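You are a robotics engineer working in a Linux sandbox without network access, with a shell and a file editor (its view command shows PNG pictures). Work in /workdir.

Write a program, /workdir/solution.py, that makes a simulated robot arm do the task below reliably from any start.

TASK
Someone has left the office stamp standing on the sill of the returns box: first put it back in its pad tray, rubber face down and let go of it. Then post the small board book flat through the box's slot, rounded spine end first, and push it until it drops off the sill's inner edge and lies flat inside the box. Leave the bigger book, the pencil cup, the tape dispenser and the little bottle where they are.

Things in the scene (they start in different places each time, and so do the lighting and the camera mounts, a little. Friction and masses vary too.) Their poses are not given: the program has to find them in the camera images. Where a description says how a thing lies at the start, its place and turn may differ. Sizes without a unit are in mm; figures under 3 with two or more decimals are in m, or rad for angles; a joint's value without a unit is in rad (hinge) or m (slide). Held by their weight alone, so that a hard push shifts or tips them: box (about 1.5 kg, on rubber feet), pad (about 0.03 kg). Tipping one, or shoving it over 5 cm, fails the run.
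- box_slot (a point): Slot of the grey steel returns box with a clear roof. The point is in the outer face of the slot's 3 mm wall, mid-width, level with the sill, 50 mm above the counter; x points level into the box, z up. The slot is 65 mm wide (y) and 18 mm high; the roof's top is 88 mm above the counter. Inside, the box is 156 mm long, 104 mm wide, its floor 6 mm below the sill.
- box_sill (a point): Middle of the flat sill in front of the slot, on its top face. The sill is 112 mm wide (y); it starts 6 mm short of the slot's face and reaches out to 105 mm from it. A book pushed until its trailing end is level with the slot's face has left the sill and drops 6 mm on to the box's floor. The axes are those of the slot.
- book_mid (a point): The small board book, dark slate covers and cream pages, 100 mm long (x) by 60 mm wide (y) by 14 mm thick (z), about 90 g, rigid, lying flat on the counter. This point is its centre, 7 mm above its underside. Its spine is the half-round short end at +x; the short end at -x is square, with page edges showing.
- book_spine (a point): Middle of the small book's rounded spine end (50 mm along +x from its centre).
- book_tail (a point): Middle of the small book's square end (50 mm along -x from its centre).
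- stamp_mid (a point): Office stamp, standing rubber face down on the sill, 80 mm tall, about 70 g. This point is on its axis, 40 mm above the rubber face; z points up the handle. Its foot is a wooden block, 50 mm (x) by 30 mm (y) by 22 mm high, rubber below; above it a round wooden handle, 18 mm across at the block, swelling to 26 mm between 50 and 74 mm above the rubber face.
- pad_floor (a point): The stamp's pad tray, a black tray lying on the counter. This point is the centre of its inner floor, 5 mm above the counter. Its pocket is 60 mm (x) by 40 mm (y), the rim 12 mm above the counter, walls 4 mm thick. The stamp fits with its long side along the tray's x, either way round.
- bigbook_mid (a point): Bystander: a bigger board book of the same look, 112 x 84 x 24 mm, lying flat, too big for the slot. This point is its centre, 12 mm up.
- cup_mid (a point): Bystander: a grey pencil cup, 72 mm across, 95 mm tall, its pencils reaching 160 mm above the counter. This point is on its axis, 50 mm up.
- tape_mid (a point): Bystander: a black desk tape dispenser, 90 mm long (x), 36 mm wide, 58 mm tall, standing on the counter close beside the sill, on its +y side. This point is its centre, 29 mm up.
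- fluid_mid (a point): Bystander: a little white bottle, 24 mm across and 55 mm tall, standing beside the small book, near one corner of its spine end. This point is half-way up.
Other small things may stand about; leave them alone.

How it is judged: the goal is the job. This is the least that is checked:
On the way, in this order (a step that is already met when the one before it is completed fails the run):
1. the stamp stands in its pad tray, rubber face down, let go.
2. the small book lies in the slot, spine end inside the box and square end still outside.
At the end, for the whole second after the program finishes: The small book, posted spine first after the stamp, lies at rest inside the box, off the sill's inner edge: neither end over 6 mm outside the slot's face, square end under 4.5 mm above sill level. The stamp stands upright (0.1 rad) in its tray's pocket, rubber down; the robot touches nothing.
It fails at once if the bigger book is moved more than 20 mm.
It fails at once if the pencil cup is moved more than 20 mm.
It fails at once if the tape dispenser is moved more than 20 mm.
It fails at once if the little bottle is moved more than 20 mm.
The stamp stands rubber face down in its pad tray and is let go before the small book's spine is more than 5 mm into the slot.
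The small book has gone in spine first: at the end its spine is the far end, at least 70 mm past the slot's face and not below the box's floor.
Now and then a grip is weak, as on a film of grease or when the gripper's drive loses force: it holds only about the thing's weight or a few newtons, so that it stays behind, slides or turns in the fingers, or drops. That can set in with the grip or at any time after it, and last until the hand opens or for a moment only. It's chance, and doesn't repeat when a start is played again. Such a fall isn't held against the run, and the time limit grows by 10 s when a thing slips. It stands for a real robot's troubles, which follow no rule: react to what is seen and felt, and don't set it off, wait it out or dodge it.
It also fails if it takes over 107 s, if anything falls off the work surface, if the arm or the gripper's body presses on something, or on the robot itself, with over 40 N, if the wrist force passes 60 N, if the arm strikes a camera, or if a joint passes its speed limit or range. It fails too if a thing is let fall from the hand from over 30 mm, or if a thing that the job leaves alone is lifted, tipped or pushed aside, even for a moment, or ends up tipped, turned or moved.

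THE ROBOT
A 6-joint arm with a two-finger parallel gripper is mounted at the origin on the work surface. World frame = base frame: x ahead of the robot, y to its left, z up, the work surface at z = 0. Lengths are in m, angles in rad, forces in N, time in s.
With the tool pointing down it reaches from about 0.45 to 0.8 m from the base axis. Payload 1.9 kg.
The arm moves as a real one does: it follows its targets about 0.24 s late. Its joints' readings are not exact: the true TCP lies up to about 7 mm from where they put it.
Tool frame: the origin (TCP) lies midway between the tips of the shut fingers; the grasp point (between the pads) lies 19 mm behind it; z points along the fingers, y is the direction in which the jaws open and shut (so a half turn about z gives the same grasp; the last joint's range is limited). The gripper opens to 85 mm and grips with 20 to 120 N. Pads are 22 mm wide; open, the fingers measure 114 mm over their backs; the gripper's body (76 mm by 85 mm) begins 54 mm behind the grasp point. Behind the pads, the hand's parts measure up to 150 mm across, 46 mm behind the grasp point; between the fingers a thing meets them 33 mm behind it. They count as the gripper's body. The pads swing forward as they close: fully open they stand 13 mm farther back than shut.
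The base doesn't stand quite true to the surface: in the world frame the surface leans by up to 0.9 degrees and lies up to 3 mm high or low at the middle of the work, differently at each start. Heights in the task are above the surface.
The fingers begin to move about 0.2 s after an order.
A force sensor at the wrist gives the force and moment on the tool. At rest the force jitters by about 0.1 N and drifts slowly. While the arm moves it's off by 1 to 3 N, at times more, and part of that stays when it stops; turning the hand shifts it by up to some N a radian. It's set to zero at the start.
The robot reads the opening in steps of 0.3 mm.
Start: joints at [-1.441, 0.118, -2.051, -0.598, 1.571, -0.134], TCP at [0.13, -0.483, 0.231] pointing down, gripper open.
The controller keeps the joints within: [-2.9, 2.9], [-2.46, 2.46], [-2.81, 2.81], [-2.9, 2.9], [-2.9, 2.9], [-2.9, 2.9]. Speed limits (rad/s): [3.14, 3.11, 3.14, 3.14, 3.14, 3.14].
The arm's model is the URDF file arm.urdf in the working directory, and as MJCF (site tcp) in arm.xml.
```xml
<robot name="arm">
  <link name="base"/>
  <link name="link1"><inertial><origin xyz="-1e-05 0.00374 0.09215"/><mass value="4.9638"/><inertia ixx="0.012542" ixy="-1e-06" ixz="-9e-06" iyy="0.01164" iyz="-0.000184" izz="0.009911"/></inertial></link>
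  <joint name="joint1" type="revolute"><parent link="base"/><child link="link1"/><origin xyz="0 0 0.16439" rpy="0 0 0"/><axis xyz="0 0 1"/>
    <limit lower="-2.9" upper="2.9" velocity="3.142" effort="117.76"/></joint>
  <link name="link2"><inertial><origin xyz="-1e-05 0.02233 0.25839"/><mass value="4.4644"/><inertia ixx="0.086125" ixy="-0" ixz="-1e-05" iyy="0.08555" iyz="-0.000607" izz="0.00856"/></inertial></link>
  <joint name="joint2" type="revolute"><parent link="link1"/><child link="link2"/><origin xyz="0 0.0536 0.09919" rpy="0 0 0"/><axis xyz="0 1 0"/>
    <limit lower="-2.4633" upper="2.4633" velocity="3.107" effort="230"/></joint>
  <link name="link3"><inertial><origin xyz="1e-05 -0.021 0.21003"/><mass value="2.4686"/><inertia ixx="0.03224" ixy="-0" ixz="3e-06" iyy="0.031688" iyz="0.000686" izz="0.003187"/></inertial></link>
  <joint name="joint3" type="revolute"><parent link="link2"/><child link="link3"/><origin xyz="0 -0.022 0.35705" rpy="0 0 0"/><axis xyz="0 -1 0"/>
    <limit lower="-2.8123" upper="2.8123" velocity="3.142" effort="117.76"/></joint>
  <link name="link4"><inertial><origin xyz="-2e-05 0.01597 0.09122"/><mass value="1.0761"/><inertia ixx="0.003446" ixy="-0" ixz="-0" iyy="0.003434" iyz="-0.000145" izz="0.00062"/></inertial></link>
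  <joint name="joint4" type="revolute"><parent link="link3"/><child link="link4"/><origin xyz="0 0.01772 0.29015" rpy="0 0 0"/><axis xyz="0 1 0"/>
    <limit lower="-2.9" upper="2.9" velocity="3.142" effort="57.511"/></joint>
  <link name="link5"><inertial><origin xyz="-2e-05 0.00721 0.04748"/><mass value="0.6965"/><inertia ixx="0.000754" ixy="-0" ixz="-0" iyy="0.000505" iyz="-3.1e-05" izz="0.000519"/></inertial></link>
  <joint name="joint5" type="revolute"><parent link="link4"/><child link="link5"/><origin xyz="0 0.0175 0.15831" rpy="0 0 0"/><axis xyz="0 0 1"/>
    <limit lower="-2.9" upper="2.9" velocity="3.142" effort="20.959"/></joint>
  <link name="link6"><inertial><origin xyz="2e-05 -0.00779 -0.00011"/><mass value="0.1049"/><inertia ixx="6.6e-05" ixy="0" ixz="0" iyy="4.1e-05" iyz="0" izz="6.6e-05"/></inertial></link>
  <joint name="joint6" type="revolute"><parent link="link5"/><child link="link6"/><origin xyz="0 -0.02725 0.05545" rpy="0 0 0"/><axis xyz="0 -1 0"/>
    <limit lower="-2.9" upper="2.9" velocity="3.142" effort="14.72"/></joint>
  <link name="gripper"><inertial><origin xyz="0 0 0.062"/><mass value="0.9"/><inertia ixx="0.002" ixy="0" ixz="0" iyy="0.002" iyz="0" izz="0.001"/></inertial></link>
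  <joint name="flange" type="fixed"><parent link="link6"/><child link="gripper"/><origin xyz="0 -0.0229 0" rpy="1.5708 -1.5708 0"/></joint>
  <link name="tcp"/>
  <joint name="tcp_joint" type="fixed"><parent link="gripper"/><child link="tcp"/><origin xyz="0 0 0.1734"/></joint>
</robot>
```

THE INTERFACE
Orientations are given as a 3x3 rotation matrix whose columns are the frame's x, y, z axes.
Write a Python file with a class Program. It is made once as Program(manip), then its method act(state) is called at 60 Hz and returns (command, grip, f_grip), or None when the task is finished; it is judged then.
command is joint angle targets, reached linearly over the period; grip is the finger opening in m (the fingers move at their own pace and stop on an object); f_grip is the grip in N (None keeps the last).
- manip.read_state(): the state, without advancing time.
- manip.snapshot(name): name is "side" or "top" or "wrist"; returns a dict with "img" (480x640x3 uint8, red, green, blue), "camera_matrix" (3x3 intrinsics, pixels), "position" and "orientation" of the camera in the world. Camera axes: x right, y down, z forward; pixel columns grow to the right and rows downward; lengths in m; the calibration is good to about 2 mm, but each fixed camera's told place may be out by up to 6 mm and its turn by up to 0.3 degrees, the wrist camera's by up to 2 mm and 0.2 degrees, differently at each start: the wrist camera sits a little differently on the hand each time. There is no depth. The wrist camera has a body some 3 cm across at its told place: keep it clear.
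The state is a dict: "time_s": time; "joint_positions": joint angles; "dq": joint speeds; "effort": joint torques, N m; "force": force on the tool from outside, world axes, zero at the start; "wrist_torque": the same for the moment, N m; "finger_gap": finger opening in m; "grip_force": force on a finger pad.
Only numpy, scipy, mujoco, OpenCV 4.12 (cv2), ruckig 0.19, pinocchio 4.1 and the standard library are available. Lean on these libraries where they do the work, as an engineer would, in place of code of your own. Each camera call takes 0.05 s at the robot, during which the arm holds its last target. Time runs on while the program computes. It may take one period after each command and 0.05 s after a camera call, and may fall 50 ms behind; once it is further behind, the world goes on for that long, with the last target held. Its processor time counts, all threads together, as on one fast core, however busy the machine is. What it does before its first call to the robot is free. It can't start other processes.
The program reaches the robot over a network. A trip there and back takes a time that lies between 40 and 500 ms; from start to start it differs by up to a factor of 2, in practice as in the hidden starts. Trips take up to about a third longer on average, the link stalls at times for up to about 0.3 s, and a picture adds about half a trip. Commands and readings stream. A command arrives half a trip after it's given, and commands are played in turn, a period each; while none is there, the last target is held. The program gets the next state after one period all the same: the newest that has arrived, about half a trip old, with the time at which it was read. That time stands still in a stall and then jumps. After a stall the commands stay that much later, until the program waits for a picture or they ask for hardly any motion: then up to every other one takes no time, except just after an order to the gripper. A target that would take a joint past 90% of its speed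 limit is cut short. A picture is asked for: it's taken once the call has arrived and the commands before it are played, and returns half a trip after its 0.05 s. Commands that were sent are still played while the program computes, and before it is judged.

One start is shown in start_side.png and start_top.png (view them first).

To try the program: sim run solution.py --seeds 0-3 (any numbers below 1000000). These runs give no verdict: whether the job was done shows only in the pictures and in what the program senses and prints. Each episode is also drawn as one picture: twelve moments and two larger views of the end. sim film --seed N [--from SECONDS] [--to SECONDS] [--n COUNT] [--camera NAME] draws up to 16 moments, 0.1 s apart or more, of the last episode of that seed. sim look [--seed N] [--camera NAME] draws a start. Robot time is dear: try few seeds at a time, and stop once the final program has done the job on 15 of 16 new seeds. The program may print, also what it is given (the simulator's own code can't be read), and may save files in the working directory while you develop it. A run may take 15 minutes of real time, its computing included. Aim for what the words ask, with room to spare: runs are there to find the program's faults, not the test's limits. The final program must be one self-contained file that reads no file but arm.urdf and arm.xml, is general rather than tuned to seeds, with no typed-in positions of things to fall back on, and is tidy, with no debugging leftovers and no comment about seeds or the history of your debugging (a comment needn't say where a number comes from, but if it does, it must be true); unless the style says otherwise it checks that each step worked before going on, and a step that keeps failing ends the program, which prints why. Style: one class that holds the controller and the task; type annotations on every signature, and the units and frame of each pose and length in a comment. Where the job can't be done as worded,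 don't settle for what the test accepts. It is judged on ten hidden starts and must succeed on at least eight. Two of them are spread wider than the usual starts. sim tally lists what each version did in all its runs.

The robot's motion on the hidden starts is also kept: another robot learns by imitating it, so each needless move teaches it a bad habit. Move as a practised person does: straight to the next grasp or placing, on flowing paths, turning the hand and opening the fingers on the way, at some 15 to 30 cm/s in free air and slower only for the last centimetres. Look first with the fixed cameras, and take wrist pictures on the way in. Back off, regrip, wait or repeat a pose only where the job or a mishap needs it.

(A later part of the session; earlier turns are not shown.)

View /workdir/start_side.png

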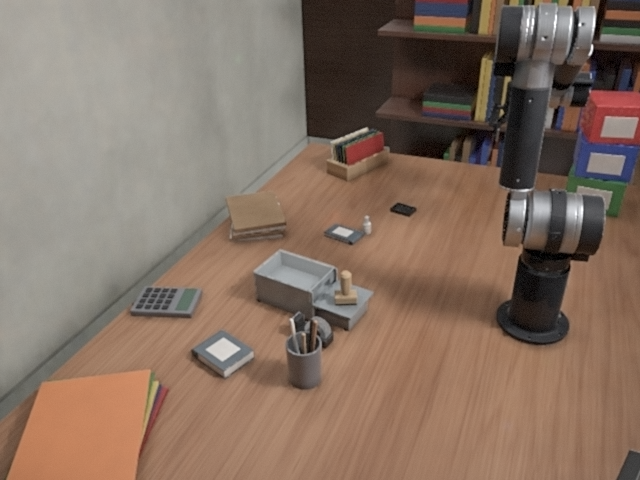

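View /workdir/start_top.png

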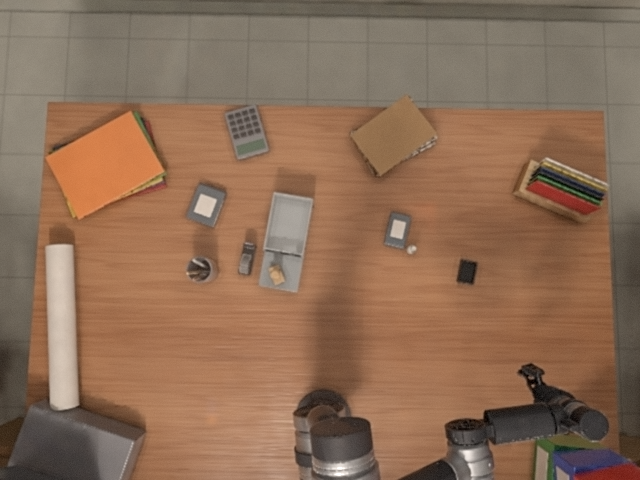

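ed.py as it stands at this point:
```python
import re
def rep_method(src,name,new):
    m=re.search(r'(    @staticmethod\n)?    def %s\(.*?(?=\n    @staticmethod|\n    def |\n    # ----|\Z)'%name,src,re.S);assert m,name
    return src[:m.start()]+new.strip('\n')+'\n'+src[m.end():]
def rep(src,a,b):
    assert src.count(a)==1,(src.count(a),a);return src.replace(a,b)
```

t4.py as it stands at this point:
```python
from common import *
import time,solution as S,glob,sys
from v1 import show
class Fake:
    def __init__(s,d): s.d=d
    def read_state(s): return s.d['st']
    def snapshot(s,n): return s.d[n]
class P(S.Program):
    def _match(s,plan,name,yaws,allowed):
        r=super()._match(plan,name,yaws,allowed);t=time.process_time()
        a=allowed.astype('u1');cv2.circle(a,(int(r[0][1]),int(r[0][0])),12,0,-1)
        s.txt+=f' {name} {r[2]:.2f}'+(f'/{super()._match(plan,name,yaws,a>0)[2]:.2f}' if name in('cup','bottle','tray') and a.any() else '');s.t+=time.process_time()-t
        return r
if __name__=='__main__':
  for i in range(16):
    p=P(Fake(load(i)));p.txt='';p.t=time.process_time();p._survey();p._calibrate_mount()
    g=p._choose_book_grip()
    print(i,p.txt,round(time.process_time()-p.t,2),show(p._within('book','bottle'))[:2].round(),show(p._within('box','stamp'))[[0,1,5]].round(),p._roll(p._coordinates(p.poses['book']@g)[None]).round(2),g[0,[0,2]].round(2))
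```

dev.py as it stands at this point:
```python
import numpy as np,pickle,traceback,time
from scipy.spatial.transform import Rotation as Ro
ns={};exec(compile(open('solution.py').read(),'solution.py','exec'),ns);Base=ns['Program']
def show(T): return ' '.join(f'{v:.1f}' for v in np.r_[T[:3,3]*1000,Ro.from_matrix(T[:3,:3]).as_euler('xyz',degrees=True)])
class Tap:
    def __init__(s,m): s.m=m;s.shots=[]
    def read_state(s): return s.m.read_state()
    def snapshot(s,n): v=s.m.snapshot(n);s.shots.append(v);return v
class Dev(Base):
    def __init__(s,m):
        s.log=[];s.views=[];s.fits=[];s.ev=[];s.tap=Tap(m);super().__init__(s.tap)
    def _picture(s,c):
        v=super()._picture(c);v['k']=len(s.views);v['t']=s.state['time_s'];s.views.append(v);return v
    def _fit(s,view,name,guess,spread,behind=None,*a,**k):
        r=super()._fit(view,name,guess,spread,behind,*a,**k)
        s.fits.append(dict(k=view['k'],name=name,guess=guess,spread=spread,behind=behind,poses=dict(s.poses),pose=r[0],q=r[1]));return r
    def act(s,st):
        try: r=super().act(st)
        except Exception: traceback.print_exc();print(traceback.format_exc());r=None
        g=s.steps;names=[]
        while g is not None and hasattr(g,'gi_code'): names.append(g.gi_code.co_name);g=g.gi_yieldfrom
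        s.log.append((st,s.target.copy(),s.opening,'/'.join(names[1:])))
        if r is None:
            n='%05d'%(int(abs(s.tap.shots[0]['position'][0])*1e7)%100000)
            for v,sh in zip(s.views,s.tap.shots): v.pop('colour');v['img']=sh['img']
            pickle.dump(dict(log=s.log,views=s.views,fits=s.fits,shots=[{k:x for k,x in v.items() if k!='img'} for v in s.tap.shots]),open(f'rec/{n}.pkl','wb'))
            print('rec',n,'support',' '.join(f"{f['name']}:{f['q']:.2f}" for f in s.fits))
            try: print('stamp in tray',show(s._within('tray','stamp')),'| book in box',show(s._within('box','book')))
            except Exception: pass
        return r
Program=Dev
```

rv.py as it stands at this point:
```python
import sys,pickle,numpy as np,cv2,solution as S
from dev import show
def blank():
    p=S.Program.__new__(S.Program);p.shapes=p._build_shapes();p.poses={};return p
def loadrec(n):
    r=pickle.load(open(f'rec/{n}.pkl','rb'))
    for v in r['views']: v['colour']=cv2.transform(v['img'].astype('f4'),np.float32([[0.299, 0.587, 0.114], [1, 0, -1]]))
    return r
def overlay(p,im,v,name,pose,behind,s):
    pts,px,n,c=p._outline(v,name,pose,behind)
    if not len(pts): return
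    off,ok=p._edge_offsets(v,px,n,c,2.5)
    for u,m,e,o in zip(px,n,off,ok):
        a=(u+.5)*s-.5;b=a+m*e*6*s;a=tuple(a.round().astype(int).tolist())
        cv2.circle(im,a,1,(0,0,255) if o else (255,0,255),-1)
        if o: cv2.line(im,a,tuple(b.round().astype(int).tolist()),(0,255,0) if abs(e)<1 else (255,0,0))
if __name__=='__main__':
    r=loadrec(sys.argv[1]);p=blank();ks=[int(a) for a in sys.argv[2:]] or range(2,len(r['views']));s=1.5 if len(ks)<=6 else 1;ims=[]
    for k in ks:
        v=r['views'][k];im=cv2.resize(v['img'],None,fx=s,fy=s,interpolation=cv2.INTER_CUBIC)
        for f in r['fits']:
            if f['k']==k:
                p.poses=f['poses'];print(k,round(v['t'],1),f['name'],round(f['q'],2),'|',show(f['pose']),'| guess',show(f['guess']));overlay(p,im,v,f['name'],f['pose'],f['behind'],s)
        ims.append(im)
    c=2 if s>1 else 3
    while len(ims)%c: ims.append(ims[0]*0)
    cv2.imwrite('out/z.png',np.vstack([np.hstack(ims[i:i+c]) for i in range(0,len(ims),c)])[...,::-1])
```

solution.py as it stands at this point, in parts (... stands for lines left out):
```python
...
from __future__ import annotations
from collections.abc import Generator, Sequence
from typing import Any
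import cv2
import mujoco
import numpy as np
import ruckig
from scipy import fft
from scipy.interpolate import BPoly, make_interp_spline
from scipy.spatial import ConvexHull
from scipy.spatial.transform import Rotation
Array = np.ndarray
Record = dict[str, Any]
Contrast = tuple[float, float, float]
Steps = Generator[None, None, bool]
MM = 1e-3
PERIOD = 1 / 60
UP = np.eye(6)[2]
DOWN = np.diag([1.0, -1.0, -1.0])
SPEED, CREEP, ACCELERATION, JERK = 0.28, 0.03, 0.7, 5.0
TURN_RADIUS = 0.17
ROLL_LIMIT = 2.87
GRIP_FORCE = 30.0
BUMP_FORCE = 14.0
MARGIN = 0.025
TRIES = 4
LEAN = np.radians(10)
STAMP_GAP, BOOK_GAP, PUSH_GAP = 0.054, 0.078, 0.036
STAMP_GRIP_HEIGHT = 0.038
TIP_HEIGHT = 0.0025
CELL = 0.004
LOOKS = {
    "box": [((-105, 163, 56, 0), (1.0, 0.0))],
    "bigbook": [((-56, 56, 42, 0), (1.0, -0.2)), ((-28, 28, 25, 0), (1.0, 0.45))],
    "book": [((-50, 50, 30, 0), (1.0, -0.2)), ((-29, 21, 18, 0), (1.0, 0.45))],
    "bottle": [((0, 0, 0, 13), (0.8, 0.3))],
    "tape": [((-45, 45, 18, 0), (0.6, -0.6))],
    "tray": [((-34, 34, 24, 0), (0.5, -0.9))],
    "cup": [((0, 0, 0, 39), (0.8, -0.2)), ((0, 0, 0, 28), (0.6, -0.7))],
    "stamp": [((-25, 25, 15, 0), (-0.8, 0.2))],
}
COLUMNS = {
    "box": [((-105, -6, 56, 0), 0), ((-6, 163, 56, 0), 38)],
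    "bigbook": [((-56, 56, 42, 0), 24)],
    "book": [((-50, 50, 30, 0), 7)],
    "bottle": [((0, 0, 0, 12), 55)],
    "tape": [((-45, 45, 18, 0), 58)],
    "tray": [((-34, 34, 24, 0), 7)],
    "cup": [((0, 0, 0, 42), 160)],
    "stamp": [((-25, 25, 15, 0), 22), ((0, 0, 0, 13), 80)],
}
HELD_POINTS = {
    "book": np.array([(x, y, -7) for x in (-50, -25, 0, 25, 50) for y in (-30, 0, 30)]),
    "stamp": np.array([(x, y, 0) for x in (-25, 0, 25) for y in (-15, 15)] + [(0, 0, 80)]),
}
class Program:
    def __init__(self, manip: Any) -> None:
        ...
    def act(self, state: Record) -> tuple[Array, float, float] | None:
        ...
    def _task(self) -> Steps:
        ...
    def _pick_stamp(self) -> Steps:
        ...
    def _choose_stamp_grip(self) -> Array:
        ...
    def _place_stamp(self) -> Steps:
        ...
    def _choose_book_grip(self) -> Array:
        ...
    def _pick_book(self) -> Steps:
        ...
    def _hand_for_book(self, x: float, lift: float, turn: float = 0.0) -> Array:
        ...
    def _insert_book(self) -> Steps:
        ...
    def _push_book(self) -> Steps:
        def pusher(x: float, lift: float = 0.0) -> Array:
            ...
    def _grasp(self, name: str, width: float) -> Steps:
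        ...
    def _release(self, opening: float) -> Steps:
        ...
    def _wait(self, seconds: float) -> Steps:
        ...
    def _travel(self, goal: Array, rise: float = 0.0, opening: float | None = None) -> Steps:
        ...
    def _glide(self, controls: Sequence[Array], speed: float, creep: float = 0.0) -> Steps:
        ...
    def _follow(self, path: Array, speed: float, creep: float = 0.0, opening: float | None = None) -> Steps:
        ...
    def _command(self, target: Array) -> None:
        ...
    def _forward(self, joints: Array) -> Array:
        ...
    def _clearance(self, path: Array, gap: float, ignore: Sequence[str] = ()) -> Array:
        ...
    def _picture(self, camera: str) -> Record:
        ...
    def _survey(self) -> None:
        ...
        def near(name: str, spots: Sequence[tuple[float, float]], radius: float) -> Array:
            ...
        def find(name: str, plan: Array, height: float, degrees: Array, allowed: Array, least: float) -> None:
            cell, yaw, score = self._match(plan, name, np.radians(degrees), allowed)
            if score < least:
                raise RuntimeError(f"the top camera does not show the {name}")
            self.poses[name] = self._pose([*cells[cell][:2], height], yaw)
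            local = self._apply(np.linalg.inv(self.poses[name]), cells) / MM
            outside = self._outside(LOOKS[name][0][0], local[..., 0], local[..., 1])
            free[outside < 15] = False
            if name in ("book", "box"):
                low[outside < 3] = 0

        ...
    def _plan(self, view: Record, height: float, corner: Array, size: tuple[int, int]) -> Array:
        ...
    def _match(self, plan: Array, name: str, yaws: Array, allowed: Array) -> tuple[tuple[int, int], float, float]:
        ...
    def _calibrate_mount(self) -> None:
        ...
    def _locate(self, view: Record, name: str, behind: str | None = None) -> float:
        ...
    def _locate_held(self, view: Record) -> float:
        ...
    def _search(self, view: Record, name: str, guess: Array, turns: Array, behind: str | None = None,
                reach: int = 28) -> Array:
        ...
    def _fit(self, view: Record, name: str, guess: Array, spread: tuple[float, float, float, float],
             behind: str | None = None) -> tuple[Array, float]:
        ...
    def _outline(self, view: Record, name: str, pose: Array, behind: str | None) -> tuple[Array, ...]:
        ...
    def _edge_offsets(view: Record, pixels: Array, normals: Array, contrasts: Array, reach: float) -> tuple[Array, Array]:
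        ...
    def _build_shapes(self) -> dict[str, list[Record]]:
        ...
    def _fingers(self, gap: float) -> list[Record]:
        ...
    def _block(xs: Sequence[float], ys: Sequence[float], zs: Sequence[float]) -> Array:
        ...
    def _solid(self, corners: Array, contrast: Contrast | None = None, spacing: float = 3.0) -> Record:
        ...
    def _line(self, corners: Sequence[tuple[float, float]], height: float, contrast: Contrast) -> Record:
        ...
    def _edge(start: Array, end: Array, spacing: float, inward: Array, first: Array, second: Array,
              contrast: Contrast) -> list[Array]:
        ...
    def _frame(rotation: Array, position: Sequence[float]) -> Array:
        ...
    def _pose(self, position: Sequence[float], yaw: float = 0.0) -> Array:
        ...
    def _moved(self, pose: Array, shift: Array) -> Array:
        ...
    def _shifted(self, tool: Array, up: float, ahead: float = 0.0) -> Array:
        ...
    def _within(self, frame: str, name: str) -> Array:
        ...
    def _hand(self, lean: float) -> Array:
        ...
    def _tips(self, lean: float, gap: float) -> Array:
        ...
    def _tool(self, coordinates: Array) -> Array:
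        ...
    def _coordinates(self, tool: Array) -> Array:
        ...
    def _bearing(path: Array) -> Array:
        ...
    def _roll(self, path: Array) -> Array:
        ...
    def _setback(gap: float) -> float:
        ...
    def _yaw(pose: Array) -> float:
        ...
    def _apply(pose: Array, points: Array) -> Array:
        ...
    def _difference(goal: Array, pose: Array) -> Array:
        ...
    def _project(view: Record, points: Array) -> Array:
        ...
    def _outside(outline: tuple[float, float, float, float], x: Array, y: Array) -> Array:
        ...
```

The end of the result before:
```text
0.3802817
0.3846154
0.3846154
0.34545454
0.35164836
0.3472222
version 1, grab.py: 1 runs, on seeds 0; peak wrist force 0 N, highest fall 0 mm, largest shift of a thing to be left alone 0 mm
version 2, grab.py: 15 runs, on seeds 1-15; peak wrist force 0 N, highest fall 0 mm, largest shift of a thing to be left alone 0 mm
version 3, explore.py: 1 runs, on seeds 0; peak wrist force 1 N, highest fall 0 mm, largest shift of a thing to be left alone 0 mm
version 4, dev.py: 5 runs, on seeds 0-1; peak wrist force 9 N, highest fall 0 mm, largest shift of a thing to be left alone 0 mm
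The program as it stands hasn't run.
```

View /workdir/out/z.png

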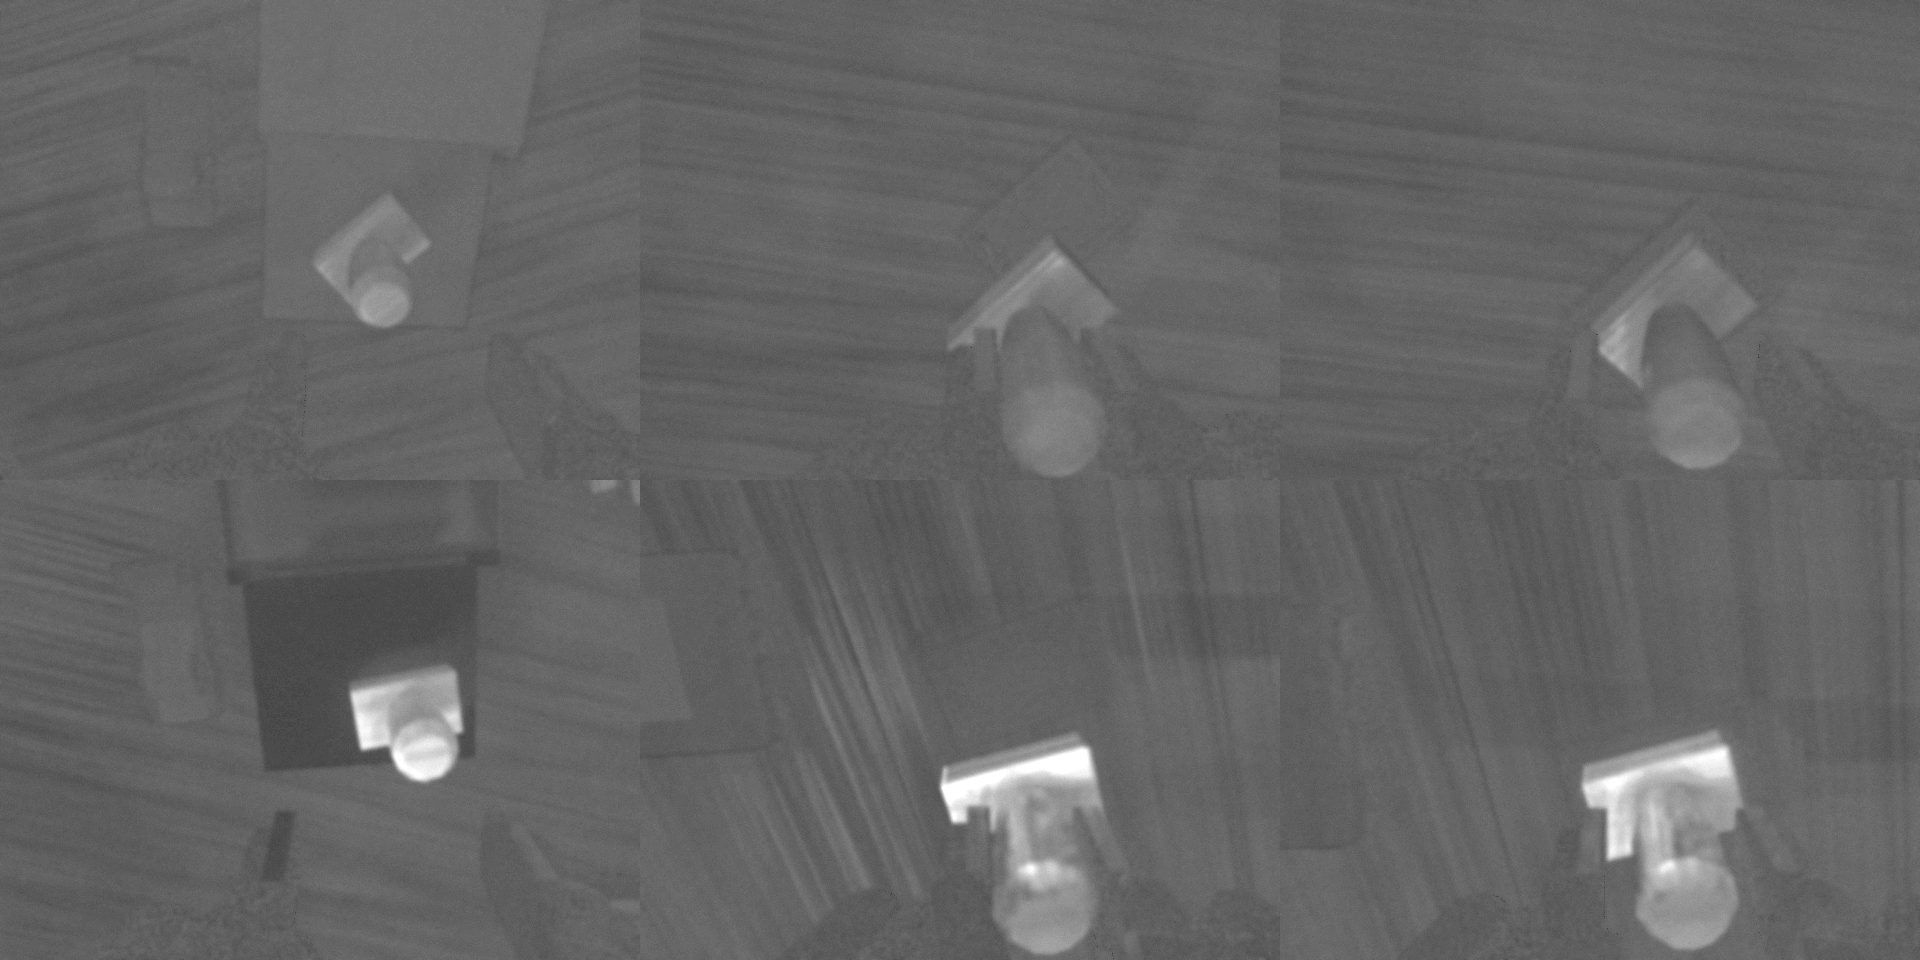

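```bash
cd /workdir; cat > solution.py <<'E'
"""Put the stamp back in its pad tray, then post the small book through the box's slot.

The top camera gives a rough place for everything. On the way in to each grasp or placing, a wrist
picture gives the exact pose relative to the hand, by fitting the thing's known edges to it.

Lengths are in m, angles in rad, forces in N and times in s, unless a comment says otherwise.
The world frame is the robot's base frame, as the joint readings put it.
A pose is a 4x4 matrix; it is in the world frame unless a comment names another.
Hand coordinates are the TCP's (x, y, z, yaw, pitch, roll) in the world, with zero pitch and roll
for a hand that points down. A path is an array of them.
The things' frames (z up when they rest as they should):
  box    the slot's outer face, mid-width, at sill level; x into the box
  book   its centre; x towards the spine
  stamp  the middle of the rubber face; x along the foot
  tray   the middle of the pocket's floor; x along the pocket
  others on the counter under the thing's middle; x along its length
"""
from __future__ import annotations

from collections.abc import Callable, Iterator, Sequence
from itertools import product
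from typing import Any

import cv2
import mujoco
import numpy as np
import ruckig
from scipy import fft
from scipy.interpolate import BPoly, make_interp_spline
from scipy.spatial import ConvexHull
from scipy.spatial.transform import Rotation

Array = np.ndarray
Record = dict[str, Any]
Steps = Iterator[None]  # yields once per control period
# How a part differs from its surroundings: in brightness, in warmth (red minus blue) and in
# yellowness, then the weight that an edge of any other colouring still gets.
Contrast = tuple[float, float, float, float]
# Doubt in a pose, in world axes: sideways (m), in height (m), in tilt (rad), in yaw (rad).
Spread = tuple[float, float, float, float]
# A rounded rectangle in a thing's frame, mm: least x, greatest x, half width, added radius.
Footprint = tuple[float, float, float, float]

MM = 1e-3
PERIOD = 1 / 60
UP = np.eye(6)[2]  # a rise of 1 m in hand coordinates
DOWN = np.diag([1.0, -1.0, -1.0])  # tool axes in the world for a hand that points down at zero yaw

SPEED, CREEP = 0.28, 0.03  # m/s, in free air and at the end of an approach
ACCELERATION, JERK = 0.7, 5.0  # m/s^2, m/s^3
TURN_RADIUS = 0.17  # m of path that a turn of 1 rad counts for
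TWIST_LIMIT = 2.87  # rad, the range used of the last joint
WRIST_LENGTH, LINK_LENGTH, ARM_OFFSET = 0.2236, 0.2138, 0.0668  # m: TCP to joint 5, on to joint 4; sideways
MARGIN = 0.025  # m, kept from things when travelling
GRIP_FORCE, BUMP_FORCE = 30.0, 12.0  # N
TRIES = 5

LEAN = np.radians(10)  # the fingertips lead by this much, so that they reach the slot before the knuckles
TIP_HEIGHT = 0.0025  # m, of the fingertips above the surface that a thing lies on
STAMP_GRIP_HEIGHT = 0.038  # m, of the TCP above the rubber face
WIDTH = {"stamp": 0.0255, "book": 0.06}  # m, where gripped
OPENING = {"stamp": 0.054, "book": 0.078}  # m, of the fingers on the way to a grasp
PUSH_OPENING = 0.036  # m; two fingertips keep the book straight

CELL = 0.004  # m, a cell of the plan view
GOOD_FIT, LEAST_FIT = 0.8, 0.6  # shares of a thing's edge points that are found in the picture

# What each thing looks like from above: footprints, each with (greyness, log brightness) against its surroundings.
LOOKS = {
    "box": [((-105, 163, 56, 0), (1.0, 0.0))],
    "stamp": [((-25, 25, 15, 0), (-0.8, 0.2))],
    "tape": [((-45, 45, 18, 0), (0.6, -0.6))],
    "bigbook": [((-56, 56, 42, 0), (1.0, -0.2)), ((-28, 28, 25, 0), (1.0, 0.45))],
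    "book": [((-50, 50, 30, 0), (1.0, -0.2)), ((-29, 21, 18, 0), (1.0, 0.45))],
    "bottle": [((0, 0, 0, 13), (0.8, 0.3))],
    "tray": [((-34, 34, 24, 0), (0.5, -0.9))],
    "cup": [((0, 0, 0, 39), (0.8, -0.2)), ((0, 0, 0, 28), (0.6, -0.7))],
}
# The room each thing takes: footprints, each with the height of its top in the thing's frame, mm.
COLUMNS = {
    "counter": [((0, 0, 0, 2000), 0)],
    "base": [((0, 0, 0, 80), 340)],
    "box": [((-105, -6, 56, 0), 0), ((-6, 163, 56, 0), 38)],
    "stamp": [((-25, 25, 15, 0), 22), ((0, 0, 0, 13), 80)],
    "tape": [((-45, 45, 18, 0), 58)],
    "bigbook": [((-56, 56, 42, 0), 24)],
    "book": [((-50, 50, 30, 0), 7)],
    "bottle": [((0, 0, 0, 12), 55)],
    "tray": [((-34, 34, 24, 0), 7)],
    "cup": [((0, 0, 0, 42), 160)],
}
# Points that keep a carried thing clear, in its own frame, mm. The stamp has room to slide down.
CARRIED = {
    "book": np.array(list(product((-50, -25, 0, 25, 50), (-30, 0, 30), (-7,)))),
    "stamp": np.array([*product((-25, 0, 25), (-15, 15), (-10,)), (0, 0, 80)]),
}


class Program:
    """The controller and the task. A step that goes wrong raises RuntimeError and is tried again."""

    def __init__(self, manip: Any) -> None:
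        self.arm = mujoco.MjModel.from_xml_path("arm.xml")
        self.arm_data = mujoco.MjData(self.arm)
        self.shapes = self._build_shapes()
        self.manip = manip
        self.state = manip.read_state()
        self.joints = self.state["joint_positions"].copy()  # commanded, rad
        self.target = self._coordinates(self._forward(self.joints))  # commanded, hand coordinates
        self.opening = 0.085  # commanded, m
        self.poses = {"base": np.eye(4), "counter": np.eye(4)}  # where things were last seen or put
        self.box_measured = False
        self.held: str | None = None
        self.in_hand = np.eye(4)  # pose of the held thing in the tool frame
        self.dropped_at: Array | None = None  # world position of the hand when it lost a thing
        self.free_force = np.zeros(3)  # the wrist sensor's reading in free air, world axes
        self.told_mount = self.mount = np.eye(4)  # wrist camera in the tool frame, as told and as measured
        self.steps = self._task()

    def act(self, state: Record) -> tuple[Array, float, float] | None:
        self.state = state
        try:
            next(self.steps)
        except StopIteration:
            return None
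        except RuntimeError as reason:
            print(f"Stopped: {reason}.")
            return None
        return self.joints, self.opening, GRIP_FORCE

    # ---- The task ----

    def _task(self) -> Steps:
        self._survey()
        self._calibrate_mount()
        yield from self._persist("stamp", self._return_stamp)
        yield from self._persist("book", self._post_book)
        print("Done: the stamp stands in its tray and the book lies in the box.")

    def _persist(self, name: str, job: Callable[[], Steps]) -> Steps:
        for attempt in range(TRIES):
            try:
                if attempt and not self.held:
                    yield from self._find_again(name)
                yield from job()
                return
            except RuntimeError as mishap:
                print(f"At {self.state['time_s']:.1f} s: {mishap}.")
        raise RuntimeError(f"the {name} is not in its place after {TRIES} tries")

    def _return_stamp(self) -> Steps:
        if not self.held:
            if self._stamp_in_tray():
                return
            if self.poses["stamp"][2, 2] < 0.7:
                yield from self._stand_stamp_up()
            yield from self._pick_stamp()
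        yield from self._place_stamp()

    def _post_book(self) -> Steps:
        if not self.held and self._book_in_slot():
            yield from self._travel(self._pusher(self._book_end(-1) - [0.01, 0, 0], 0.03), opening=PUSH_OPENING)
            yield from self._glide([self._pusher(self._book_end(-1) - [0.01, 0, 0], 0.002)], 0.1)
        else:
            if not self.held:
                yield from self._pick_book()
            yield from self._bring_book()
            if not self._can_insert():
                yield from self._rest_book()
                yield from self._pick_book()
                yield from self._bring_book()
            yield from self._insert_book()
        yield from self._push_book()

    # ---- The stamp ----

    def _pick_stamp(self) -> Steps:
        grip = self._choose_stamp_grip()
        yield from self._travel(self._shifted(self.poses["stamp"] @ grip, 0.072), opening=OPENING["stamp"])
        view = self._picture("wrist")
        spread = (0.01, 0.003, 0.02, 0.2)
        if not self.box_measured:
            self._measure_box(view)
            spread = (0.01, 0.0003, 0.002, 0.2)  # the sill gives the stamp's height and tilt
        self._locate(view, "stamp", self._turned(self.poses["stamp"], range(-18, 19, 6)), spread)
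        grasp = self.poses["stamp"] @ grip
        yield from self._glide([self._shifted(grasp, 0.06), self._shifted(grasp, 0.04), grasp], 0.15, creep=0.008)
        yield from self._grasp("stamp")

    def _choose_stamp_grip(self) -> Array:
        """Tool pose in the stamp's frame: across two flats of the handle, with little turning and room at both ends."""
        book_yaw = self._coordinates(self.poses["book"] @ self._choose_book_grip())[3]
        options = []
        for turn, tray in product(np.radians(range(15, 360, 30)), self._turned(self.poses["tray"], (0, 180))):
            grip = self._pose([0, 0, STAMP_GRIP_HEIGHT], turn) @ self._leaning(0)
            ends = np.array([self._coordinates(self.poses["stamp"] @ grip), self._coordinates(tray @ grip)])
            pick_yaw, place_yaw = ends[:, 3]
            turning = abs(pick_yaw - self.target[3]) + 1.3 * abs(place_yaw - pick_yaw) + abs(book_yaw - place_yaw)
            askew = 0 if self.box_measured else (pick_yaw - self._yaw(self.poses["box"])) ** 2
            crowding = np.maximum(MARGIN - self._clearance(ends, OPENING["stamp"], ("stamp",)), 0).sum()
            strain = max(0, np.abs(self._twist(ends)).max() - 2.6)
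            options.append((turning + 1.5 * askew + 300 * crowding + 20 * strain, grip, tray))
        _, grip, self.poses["tray"] = min(options, key=lambda option: option[0])
        return grip

    def _measure_box(self, view: Record) -> None:
        """Locate the box, and correct the top camera's other findings by as much."""
        rough = self.poses["box"]
        self._locate(view, "box", self._turned(rough, (-4, 0, 4)), (0.02, 0.01, 0.01, 0.1), behind="stamp")
        for name in self.poses.keys() - {"base", "box", "stamp"}:
            self.poses[name] = self._moved(self.poses[name], (self.poses["box"] - rough)[:3, 3])
        self.poses["stamp"] = self.poses["box"] @ np.linalg.inv(rough) @ self.poses["stamp"]
        self.box_measured = True

    def _place_stamp(self) -> Steps:
        hover = self._shifted(self.poses["tray"] @ np.linalg.inv(self.in_hand), 0.05, ahead=-0.012)
        yield from self._travel(hover, rise=0.012)
        yield from self._wait(0.08)
        view = self._picture("wrist")
        self._locate_held(view, product(np.arange(0, 0.033, 0.004), (-0.2, -0.1, 0, 0.1, 0.2), (-0.25, 0, 0.25)))
        self._locate(view, "tray", self._turned(self.poses["tray"], (-5, 0, 5)), (0.02, 0.01, 0.01, 0.1), behind="stamp")
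        seat = self._shifted(self.poses["tray"] @ np.linalg.inv(self.in_hand), 0.0005)
        yield from self._glide([self._shifted(seat, 0.035), self._shifted(seat, 0.025), seat], 0.1, 0.008, may_touch=True)
        yield from self._release(OPENING["stamp"])
        self._locate(self._picture("wrist"), "stamp", [self.poses["stamp"]], (0.003, 0.001, 0.015, 0.05), reach=8)
        if not self._stamp_in_tray():
            raise RuntimeError("the stamp is not seated in the tray")

    def _stamp_in_tray(self) -> bool:
        stamp = self._within("tray", "stamp")
        corners = self._apply(stamp, self._block((-25, 25), (-15, 15), (0,)) * MM)  # in the tray's frame
        return bool(stamp[2, 2] > np.cos(0.08) and (np.abs(corners) < [0.0315, 0.0215, 0.0045]).all())

    def _stand_stamp_up(self) -> Steps:
        """Take a fallen stamp by its handle with a slanting hand, and stand it on a free spot."""
        lean, side, stand = self._plan_righting()
        grasp = self._fallen_grasp(lean, side)
        yield from self._travel(self._shifted(grasp, 0.05), opening=OPENING["stamp"], speed=0.2)
        yield from self._wait(0.2)
        self._locate(self._picture("wrist"), "stamp", [self.poses["stamp"]], (0.005, 0.003, 0.03, 0.05))
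        grasp = self._fallen_grasp(lean, side)
        yield from self._glide([self._shifted(grasp, 0.03), grasp], 0.08, 0.008, may_touch=True)
        yield from self._grasp("stamp")
        seat = stand @ np.linalg.inv(self.in_hand)
        try:
            yield from self._travel(self._shifted(seat, 0.03), rise=0.03, speed=0.2)
            yield from self._glide([self._shifted(seat, 0.001)], CREEP, may_touch=True)
        finally:
            if self.held:
                yield from self._release(OPENING["stamp"])
        yield from self._glide([self._shifted(self._tool(self.target), 0.06)], 0.15)

    def _fallen_grasp(self, lean: float, side: int) -> Array:
        """Tool pose on a fallen stamp's handle, fingers slanting towards its foot, camera on top if side is 1."""
        stamp = self.poses["stamp"]
        heading = np.arctan2(-side * stamp[1, 2], -side * stamp[0, 2])
        surface = self._apply(stamp, np.array([0, 0, 0.06])) - [0, 0, 0.0145]  # under the handle's swell
        slant = (0.0135 - TIP_HEIGHT - 0.011 * np.sin(lean)) * np.tan(lean)
        return (self._pose(surface, heading) @ self._pose([side * slant, 0, 0.001])
                @ self._fingertips(side * lean, WIDTH["stamp"]))

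    def _plan_righting(self) -> tuple[float, int, Array]:
        """The lean and side for _fallen_grasp, and the pose to stand the stamp in."""
        here, level = self.poses["stamp"][:2, 3], self.poses["counter"][2, 3]
        stands = [self._pose([r * np.cos(a), r * np.sin(a), level], yaw) for r, a, yaw in
                  product((0.44, 0.5, 0.56), np.arange(-1, 1.01, 0.1), np.radians(range(0, 360, 30)))]
        stands = np.array([stand for stand in stands if self._room_around(stand[:3, 3]) > 0.06])
        options = []
        for lean, side in product(np.radians((20, 32, 45, 58)), (1, -1)):
            grasp = self._fallen_grasp(lean, side)
            pick = self._coordinates(grasp)
            places = np.array([self._coordinates(tool) for tool in stands @ np.linalg.inv(self.poses["stamp"]) @ grasp])
            crowding = np.maximum(0.015 - self._clearance(np.vstack([pick, places]), OPENING["stamp"], ("stamp",)), 0).sum(axis=1)
            costs = (500 * (crowding[0] + crowding[1:]) + 8 * np.linalg.norm(stands[:, :2, 3] - here, axis=1)
                     + 0.5 * (np.abs(places[:, 3] - pick[3]) + abs(pick[3] - self.target[3])) + 3 * (lean - np.pi / 4) ** 2)
            options += [(cost, lean, side, stand, pick, place) for cost, stand, place in zip(costs, stands, places)
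                        if abs(place[4]) < 1.35]
        for _, lean, side, stand, pick, place in sorted(options, key=lambda option: option[0])[:300]:
            if self._reachable([self.target, pick + 0.05 * UP, pick, pick + 0.08 * UP, place + 0.08 * UP, place]):
                return lean, side, stand
        raise RuntimeError("the fallen stamp lies where the hand cannot stand it up")

    # ---- The book ----

    def _pick_book(self) -> Steps:
        grip = self._choose_book_grip()
        hover = self._shifted(self.poses["book"] @ grip, 0.07)
        yield from self._travel(hover, rise=0.035 * (self.target[2] < hover[2] + 0.02), opening=OPENING["book"])
        yield from self._wait(0.08)
        expected = self.poses["book"]
        self._locate(self._picture("wrist"), "book", self._turned(expected, (-4, 0, 4, 180)), (0.02, 0.01, 0.01, 0.1))
        if self.poses["book"][:3, 0] @ expected[:3, 0] < 0:
            raise RuntimeError("the book's spine is at its other end")
        grasp = self.poses["book"] @ grip
        yield from self._glide([self._shifted(grasp, 0.05), self._shifted(grasp, 0.03), grasp], 0.15, creep=0.008)
        yield from self._grasp("book")

    def _choose_book_grip(self) -> Array:
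        """Tool pose in the book's frame: across its middle with the camera over the spine, where room and wrist allow."""
        options = []
        for (turn, lean, cost), x in product(((0, LEAN, 0), (0, 0, 0.5), (np.pi, 0, 4)), (0, -0.012, -0.025, 0.02)):
            grip = self._pose([x, 0, -0.007], turn) @ self._fingertips(lean, WIDTH["book"])
            pick = self._coordinates(self.poses["book"] @ grip)[None]
            room = self._clearance(pick, OPENING["book"], ("book",), above=self.poses["book"][2, 3] + 0.003)
            beyond_wrist = abs(self._twist(pick)[0]) > TWIST_LIMIT - 1e-6
            options.append((cost + 100 * abs(x) + 500 * np.maximum(0.012 - room, 0).sum() + 100 * beyond_wrist, grip))
        return min(options, key=lambda option: option[0])[1]

    def _carrying_book(self, spine: float, lift: float) -> Array:
        """Tool pose that holds the book square to the slot, its spine at x and its underside at z of the box's frame."""
        return self.poses["box"] @ self._pose([spine - 0.05, 0, 0.007 + lift]) @ np.linalg.inv(self.in_hand)

    def _bring_book(self) -> Steps:
        """Carry the book to just before the slot, and measure both in one picture."""
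        hover = self._carrying_book(-0.027, 0.02)
        x, y, z = (np.linalg.inv(self.poses["box"]) @ self._tool(self.target) @ self.in_hand)[:3, 3]
        if -0.11 < x < 0 and abs(y) < 0.03 and abs(z - 0.007) < 0.015:
            yield from self._glide([self._carrying_book(-0.027, 0.005)] * 2 + [hover], 0.1)
        else:
            yield from self._travel(hover, rise=0.04)
        yield from self._wait(0.18)
        view = self._picture("wrist")
        self._locate_held(view, product((0, 0.004, 0.008), np.arange(-0.6, 0.61, 0.1), (0,)))
        self._locate(view, "box", [self.poses["box"]], (0.002, 0.002, 0.005, 0.01), behind="book", reach=12)

    def _can_insert(self) -> bool:
        """Whether the book sits in the fingers so that they stay clear of the sill and of the box."""
        tool = np.linalg.inv(self.in_hand)  # in the book's frame
        tips = self._apply(tool, self._block((-11, 11), (0,), (0,)) * MM - [0, 0, self._setback(WIDTH["book"])])
        return bool(tool[0, 0] > 0.85 and tool[0, 2] > -0.05 and tips[:, 0].max() < 0.018 and tips[:, 2].min() > -0.007)

    def _rest_book(self) -> Steps:
        """Lay the book on the sill, as square as the wrist allows, to take it again."""
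        yield from self._glide([self._carrying_book(-0.024, 0.001)], 0.06, creep=0.005, may_touch=True)
        yield from self._release(OPENING["book"])

    def _insert_book(self) -> Steps:
        """Start the book into the slot, let go, and slide the fingers back behind it."""
        if not self._can_insert():
            raise RuntimeError("the book sits badly in the fingers")
        lane = [self._carrying_book(spine, 0.0013) for spine in (-0.027, -0.024, -0.02, -0.015, 0.02)]
        yield from self._glide(lane, 0.06, creep=0.003)
        yield from self._release(0.072)
        yield from self._glide([self._pusher(self._book_end(-1) - [0.008, 0, 0], 0.002)], 0.15)
        self.opening = PUSH_OPENING
        yield from self._wait(0.2)

    def _push_book(self) -> Steps:
        self._locate(self._picture("wrist"), "book", [self.poses["book"]], (0.005, 0.002, 0.02, 0.05), behind="box")
        if not self._book_in_slot():
            raise RuntimeError("the book is not in the slot")
        face = np.array([-0.0005, 0, 0])  # where the push ends, in the box's frame
        yield from self._glide([self._pusher(self._book_end(-1)), self._pusher(face)], 0.08, 0.008, may_touch=True)
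        yield from self._wait(0.12)
        yield from self._glide([self._pusher(face - [0.015, 0, 0], lift) for lift in (0, 0.025)], 0.15)
        yield from self._wait(0.25)
        view = self._picture("wrist")
        self._locate(view, "box", [self.poses["box"]], (0.002, 0.002, 0.005, 0.01), reach=12)
        posted = [self.poses["box"] @ self._pose([0.05, 0, z]) for z in (0.001, 0.007)]
        self._locate(view, "book", posted, (0.01, 0.004, 0.03, 0.1), reach=60)
        x, _, z = self._book_end(-1)
        if x < -0.0045 or z > 0.0045:
            raise RuntimeError("the book has not dropped off the sill")

    def _pusher(self, point: Array, lift: float = 0.0) -> Array:
        """Tool pose with the fingertips' front edges at the x and y of a point in the box's frame, just over the sill."""
        return (self.poses["box"] @ self._pose([point[0] - 0.011 * np.cos(LEAN), point[1], lift])
                @ self._fingertips(LEAN, PUSH_OPENING))

    def _book_end(self, end: int) -> Array:
        """The middle of the spine (1) or of the square end (-1), in the box's frame."""
        return self._apply(self._within("box", "book"), np.array([0.05 * end, 0, 0]))

    def _book_in_slot(self) -> bool:
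        spine, tail = self._book_end(1), self._book_end(-1)
        return bool(spine[0] > 0.003 and spine[0] - tail[0] > 0.09 and abs(spine[1]) < 0.025 and abs(spine[2]) < 0.018)

    # ---- Holding things, and finding them after a mishap ----

    def _grasp(self, name: str) -> Steps:
        self.opening = 0.0
        for _ in range(round(1.6 / PERIOD)):
            yield
            if self.state["grip_force"] > GRIP_FORCE / 2 or self.state["finger_gap"] < WIDTH[name] - 0.005:
                break
        if abs(self.state["finger_gap"] - WIDTH[name]) > 0.005 or self.state["grip_force"] <= GRIP_FORCE / 2:
            raise RuntimeError(f"the fingers have no firm hold of the {name}")
        self.held = name
        self.in_hand = np.linalg.inv(self._tool(self.target)) @ self.poses[name]

    def _release(self, opening: float) -> Steps:
        yield from self._wait(0.1)
        self.poses[self.held] = self._tool(self.target) @ self.in_hand
        self.held, self.opening = None, opening
        yield from self._wait(0.3)

    def _locate_held(self, view: Record, slips: Iterator[tuple[float, float, float]]) -> None:
        """Measure the held thing. slips: ways it may have moved in the fingers, as (sunk, pitched, turned)."""
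        expected, spread = view["tool"] @ self.in_hand, (0.0015, 0.003, 0.02, 0.04)
        pose, support = self._fit(view, self.held, expected, spread)
        if support < GOOD_FIT:
            pivot = view["tool"] @ self._pose([0, 0, -0.02 if self.held == "stamp" else -0.01])  # between the pads
            guesses = [self._moved(pivot @ self._frame(Rotation.from_euler("yz", [pitch, turn]).as_matrix(), [0, 0, 0])
                                   @ np.linalg.inv(pivot) @ expected, -sunk * UP[:3]) for sunk, pitch, turn in slips]
            other, other_support = self._best_fit(view, self.held, guesses, (0.002, 0.004, 0.06, 0.12), reach=4)
            if other_support > support + 0.05:
                pose, support = other, other_support
        self.poses[self.held] = pose if support > LEAST_FIT else expected
        self.in_hand = np.linalg.inv(view["tool"]) @ self.poses[self.held]

    def _find_again(self, name: str) -> Steps:
        """Open the hand and look for a thing: where it was last seen, then from above where it may have fallen."""
        self.opening = OPENING[name]
        yield from self._wait(0.5)
        spread = (0.01, 0.004, 0.1, 0.15)
        pose, support = self._best_fit(self._picture("wrist"), name, self._turned(self.poses[name], (-8, 0, 8)), spread)
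        spot = self.poses[name][:3, 3] if self.dropped_at is None else self.dropped_at
        self.dropped_at = None
        for dx, dy in ((0, 0), (0.0, 0.12), (0.0, -0.12), (-0.1, 0), (0.1, 0)):
            if support > GOOD_FIT:
                break
            centre = np.array([spot[0] + dx, spot[1] + dy, self.poses["counter"][2, 3]])
            yield from self._travel(self._overlook(centre), rise=0.03 * (self.target[2] < 0.15))
            yield from self._wait(0.35)
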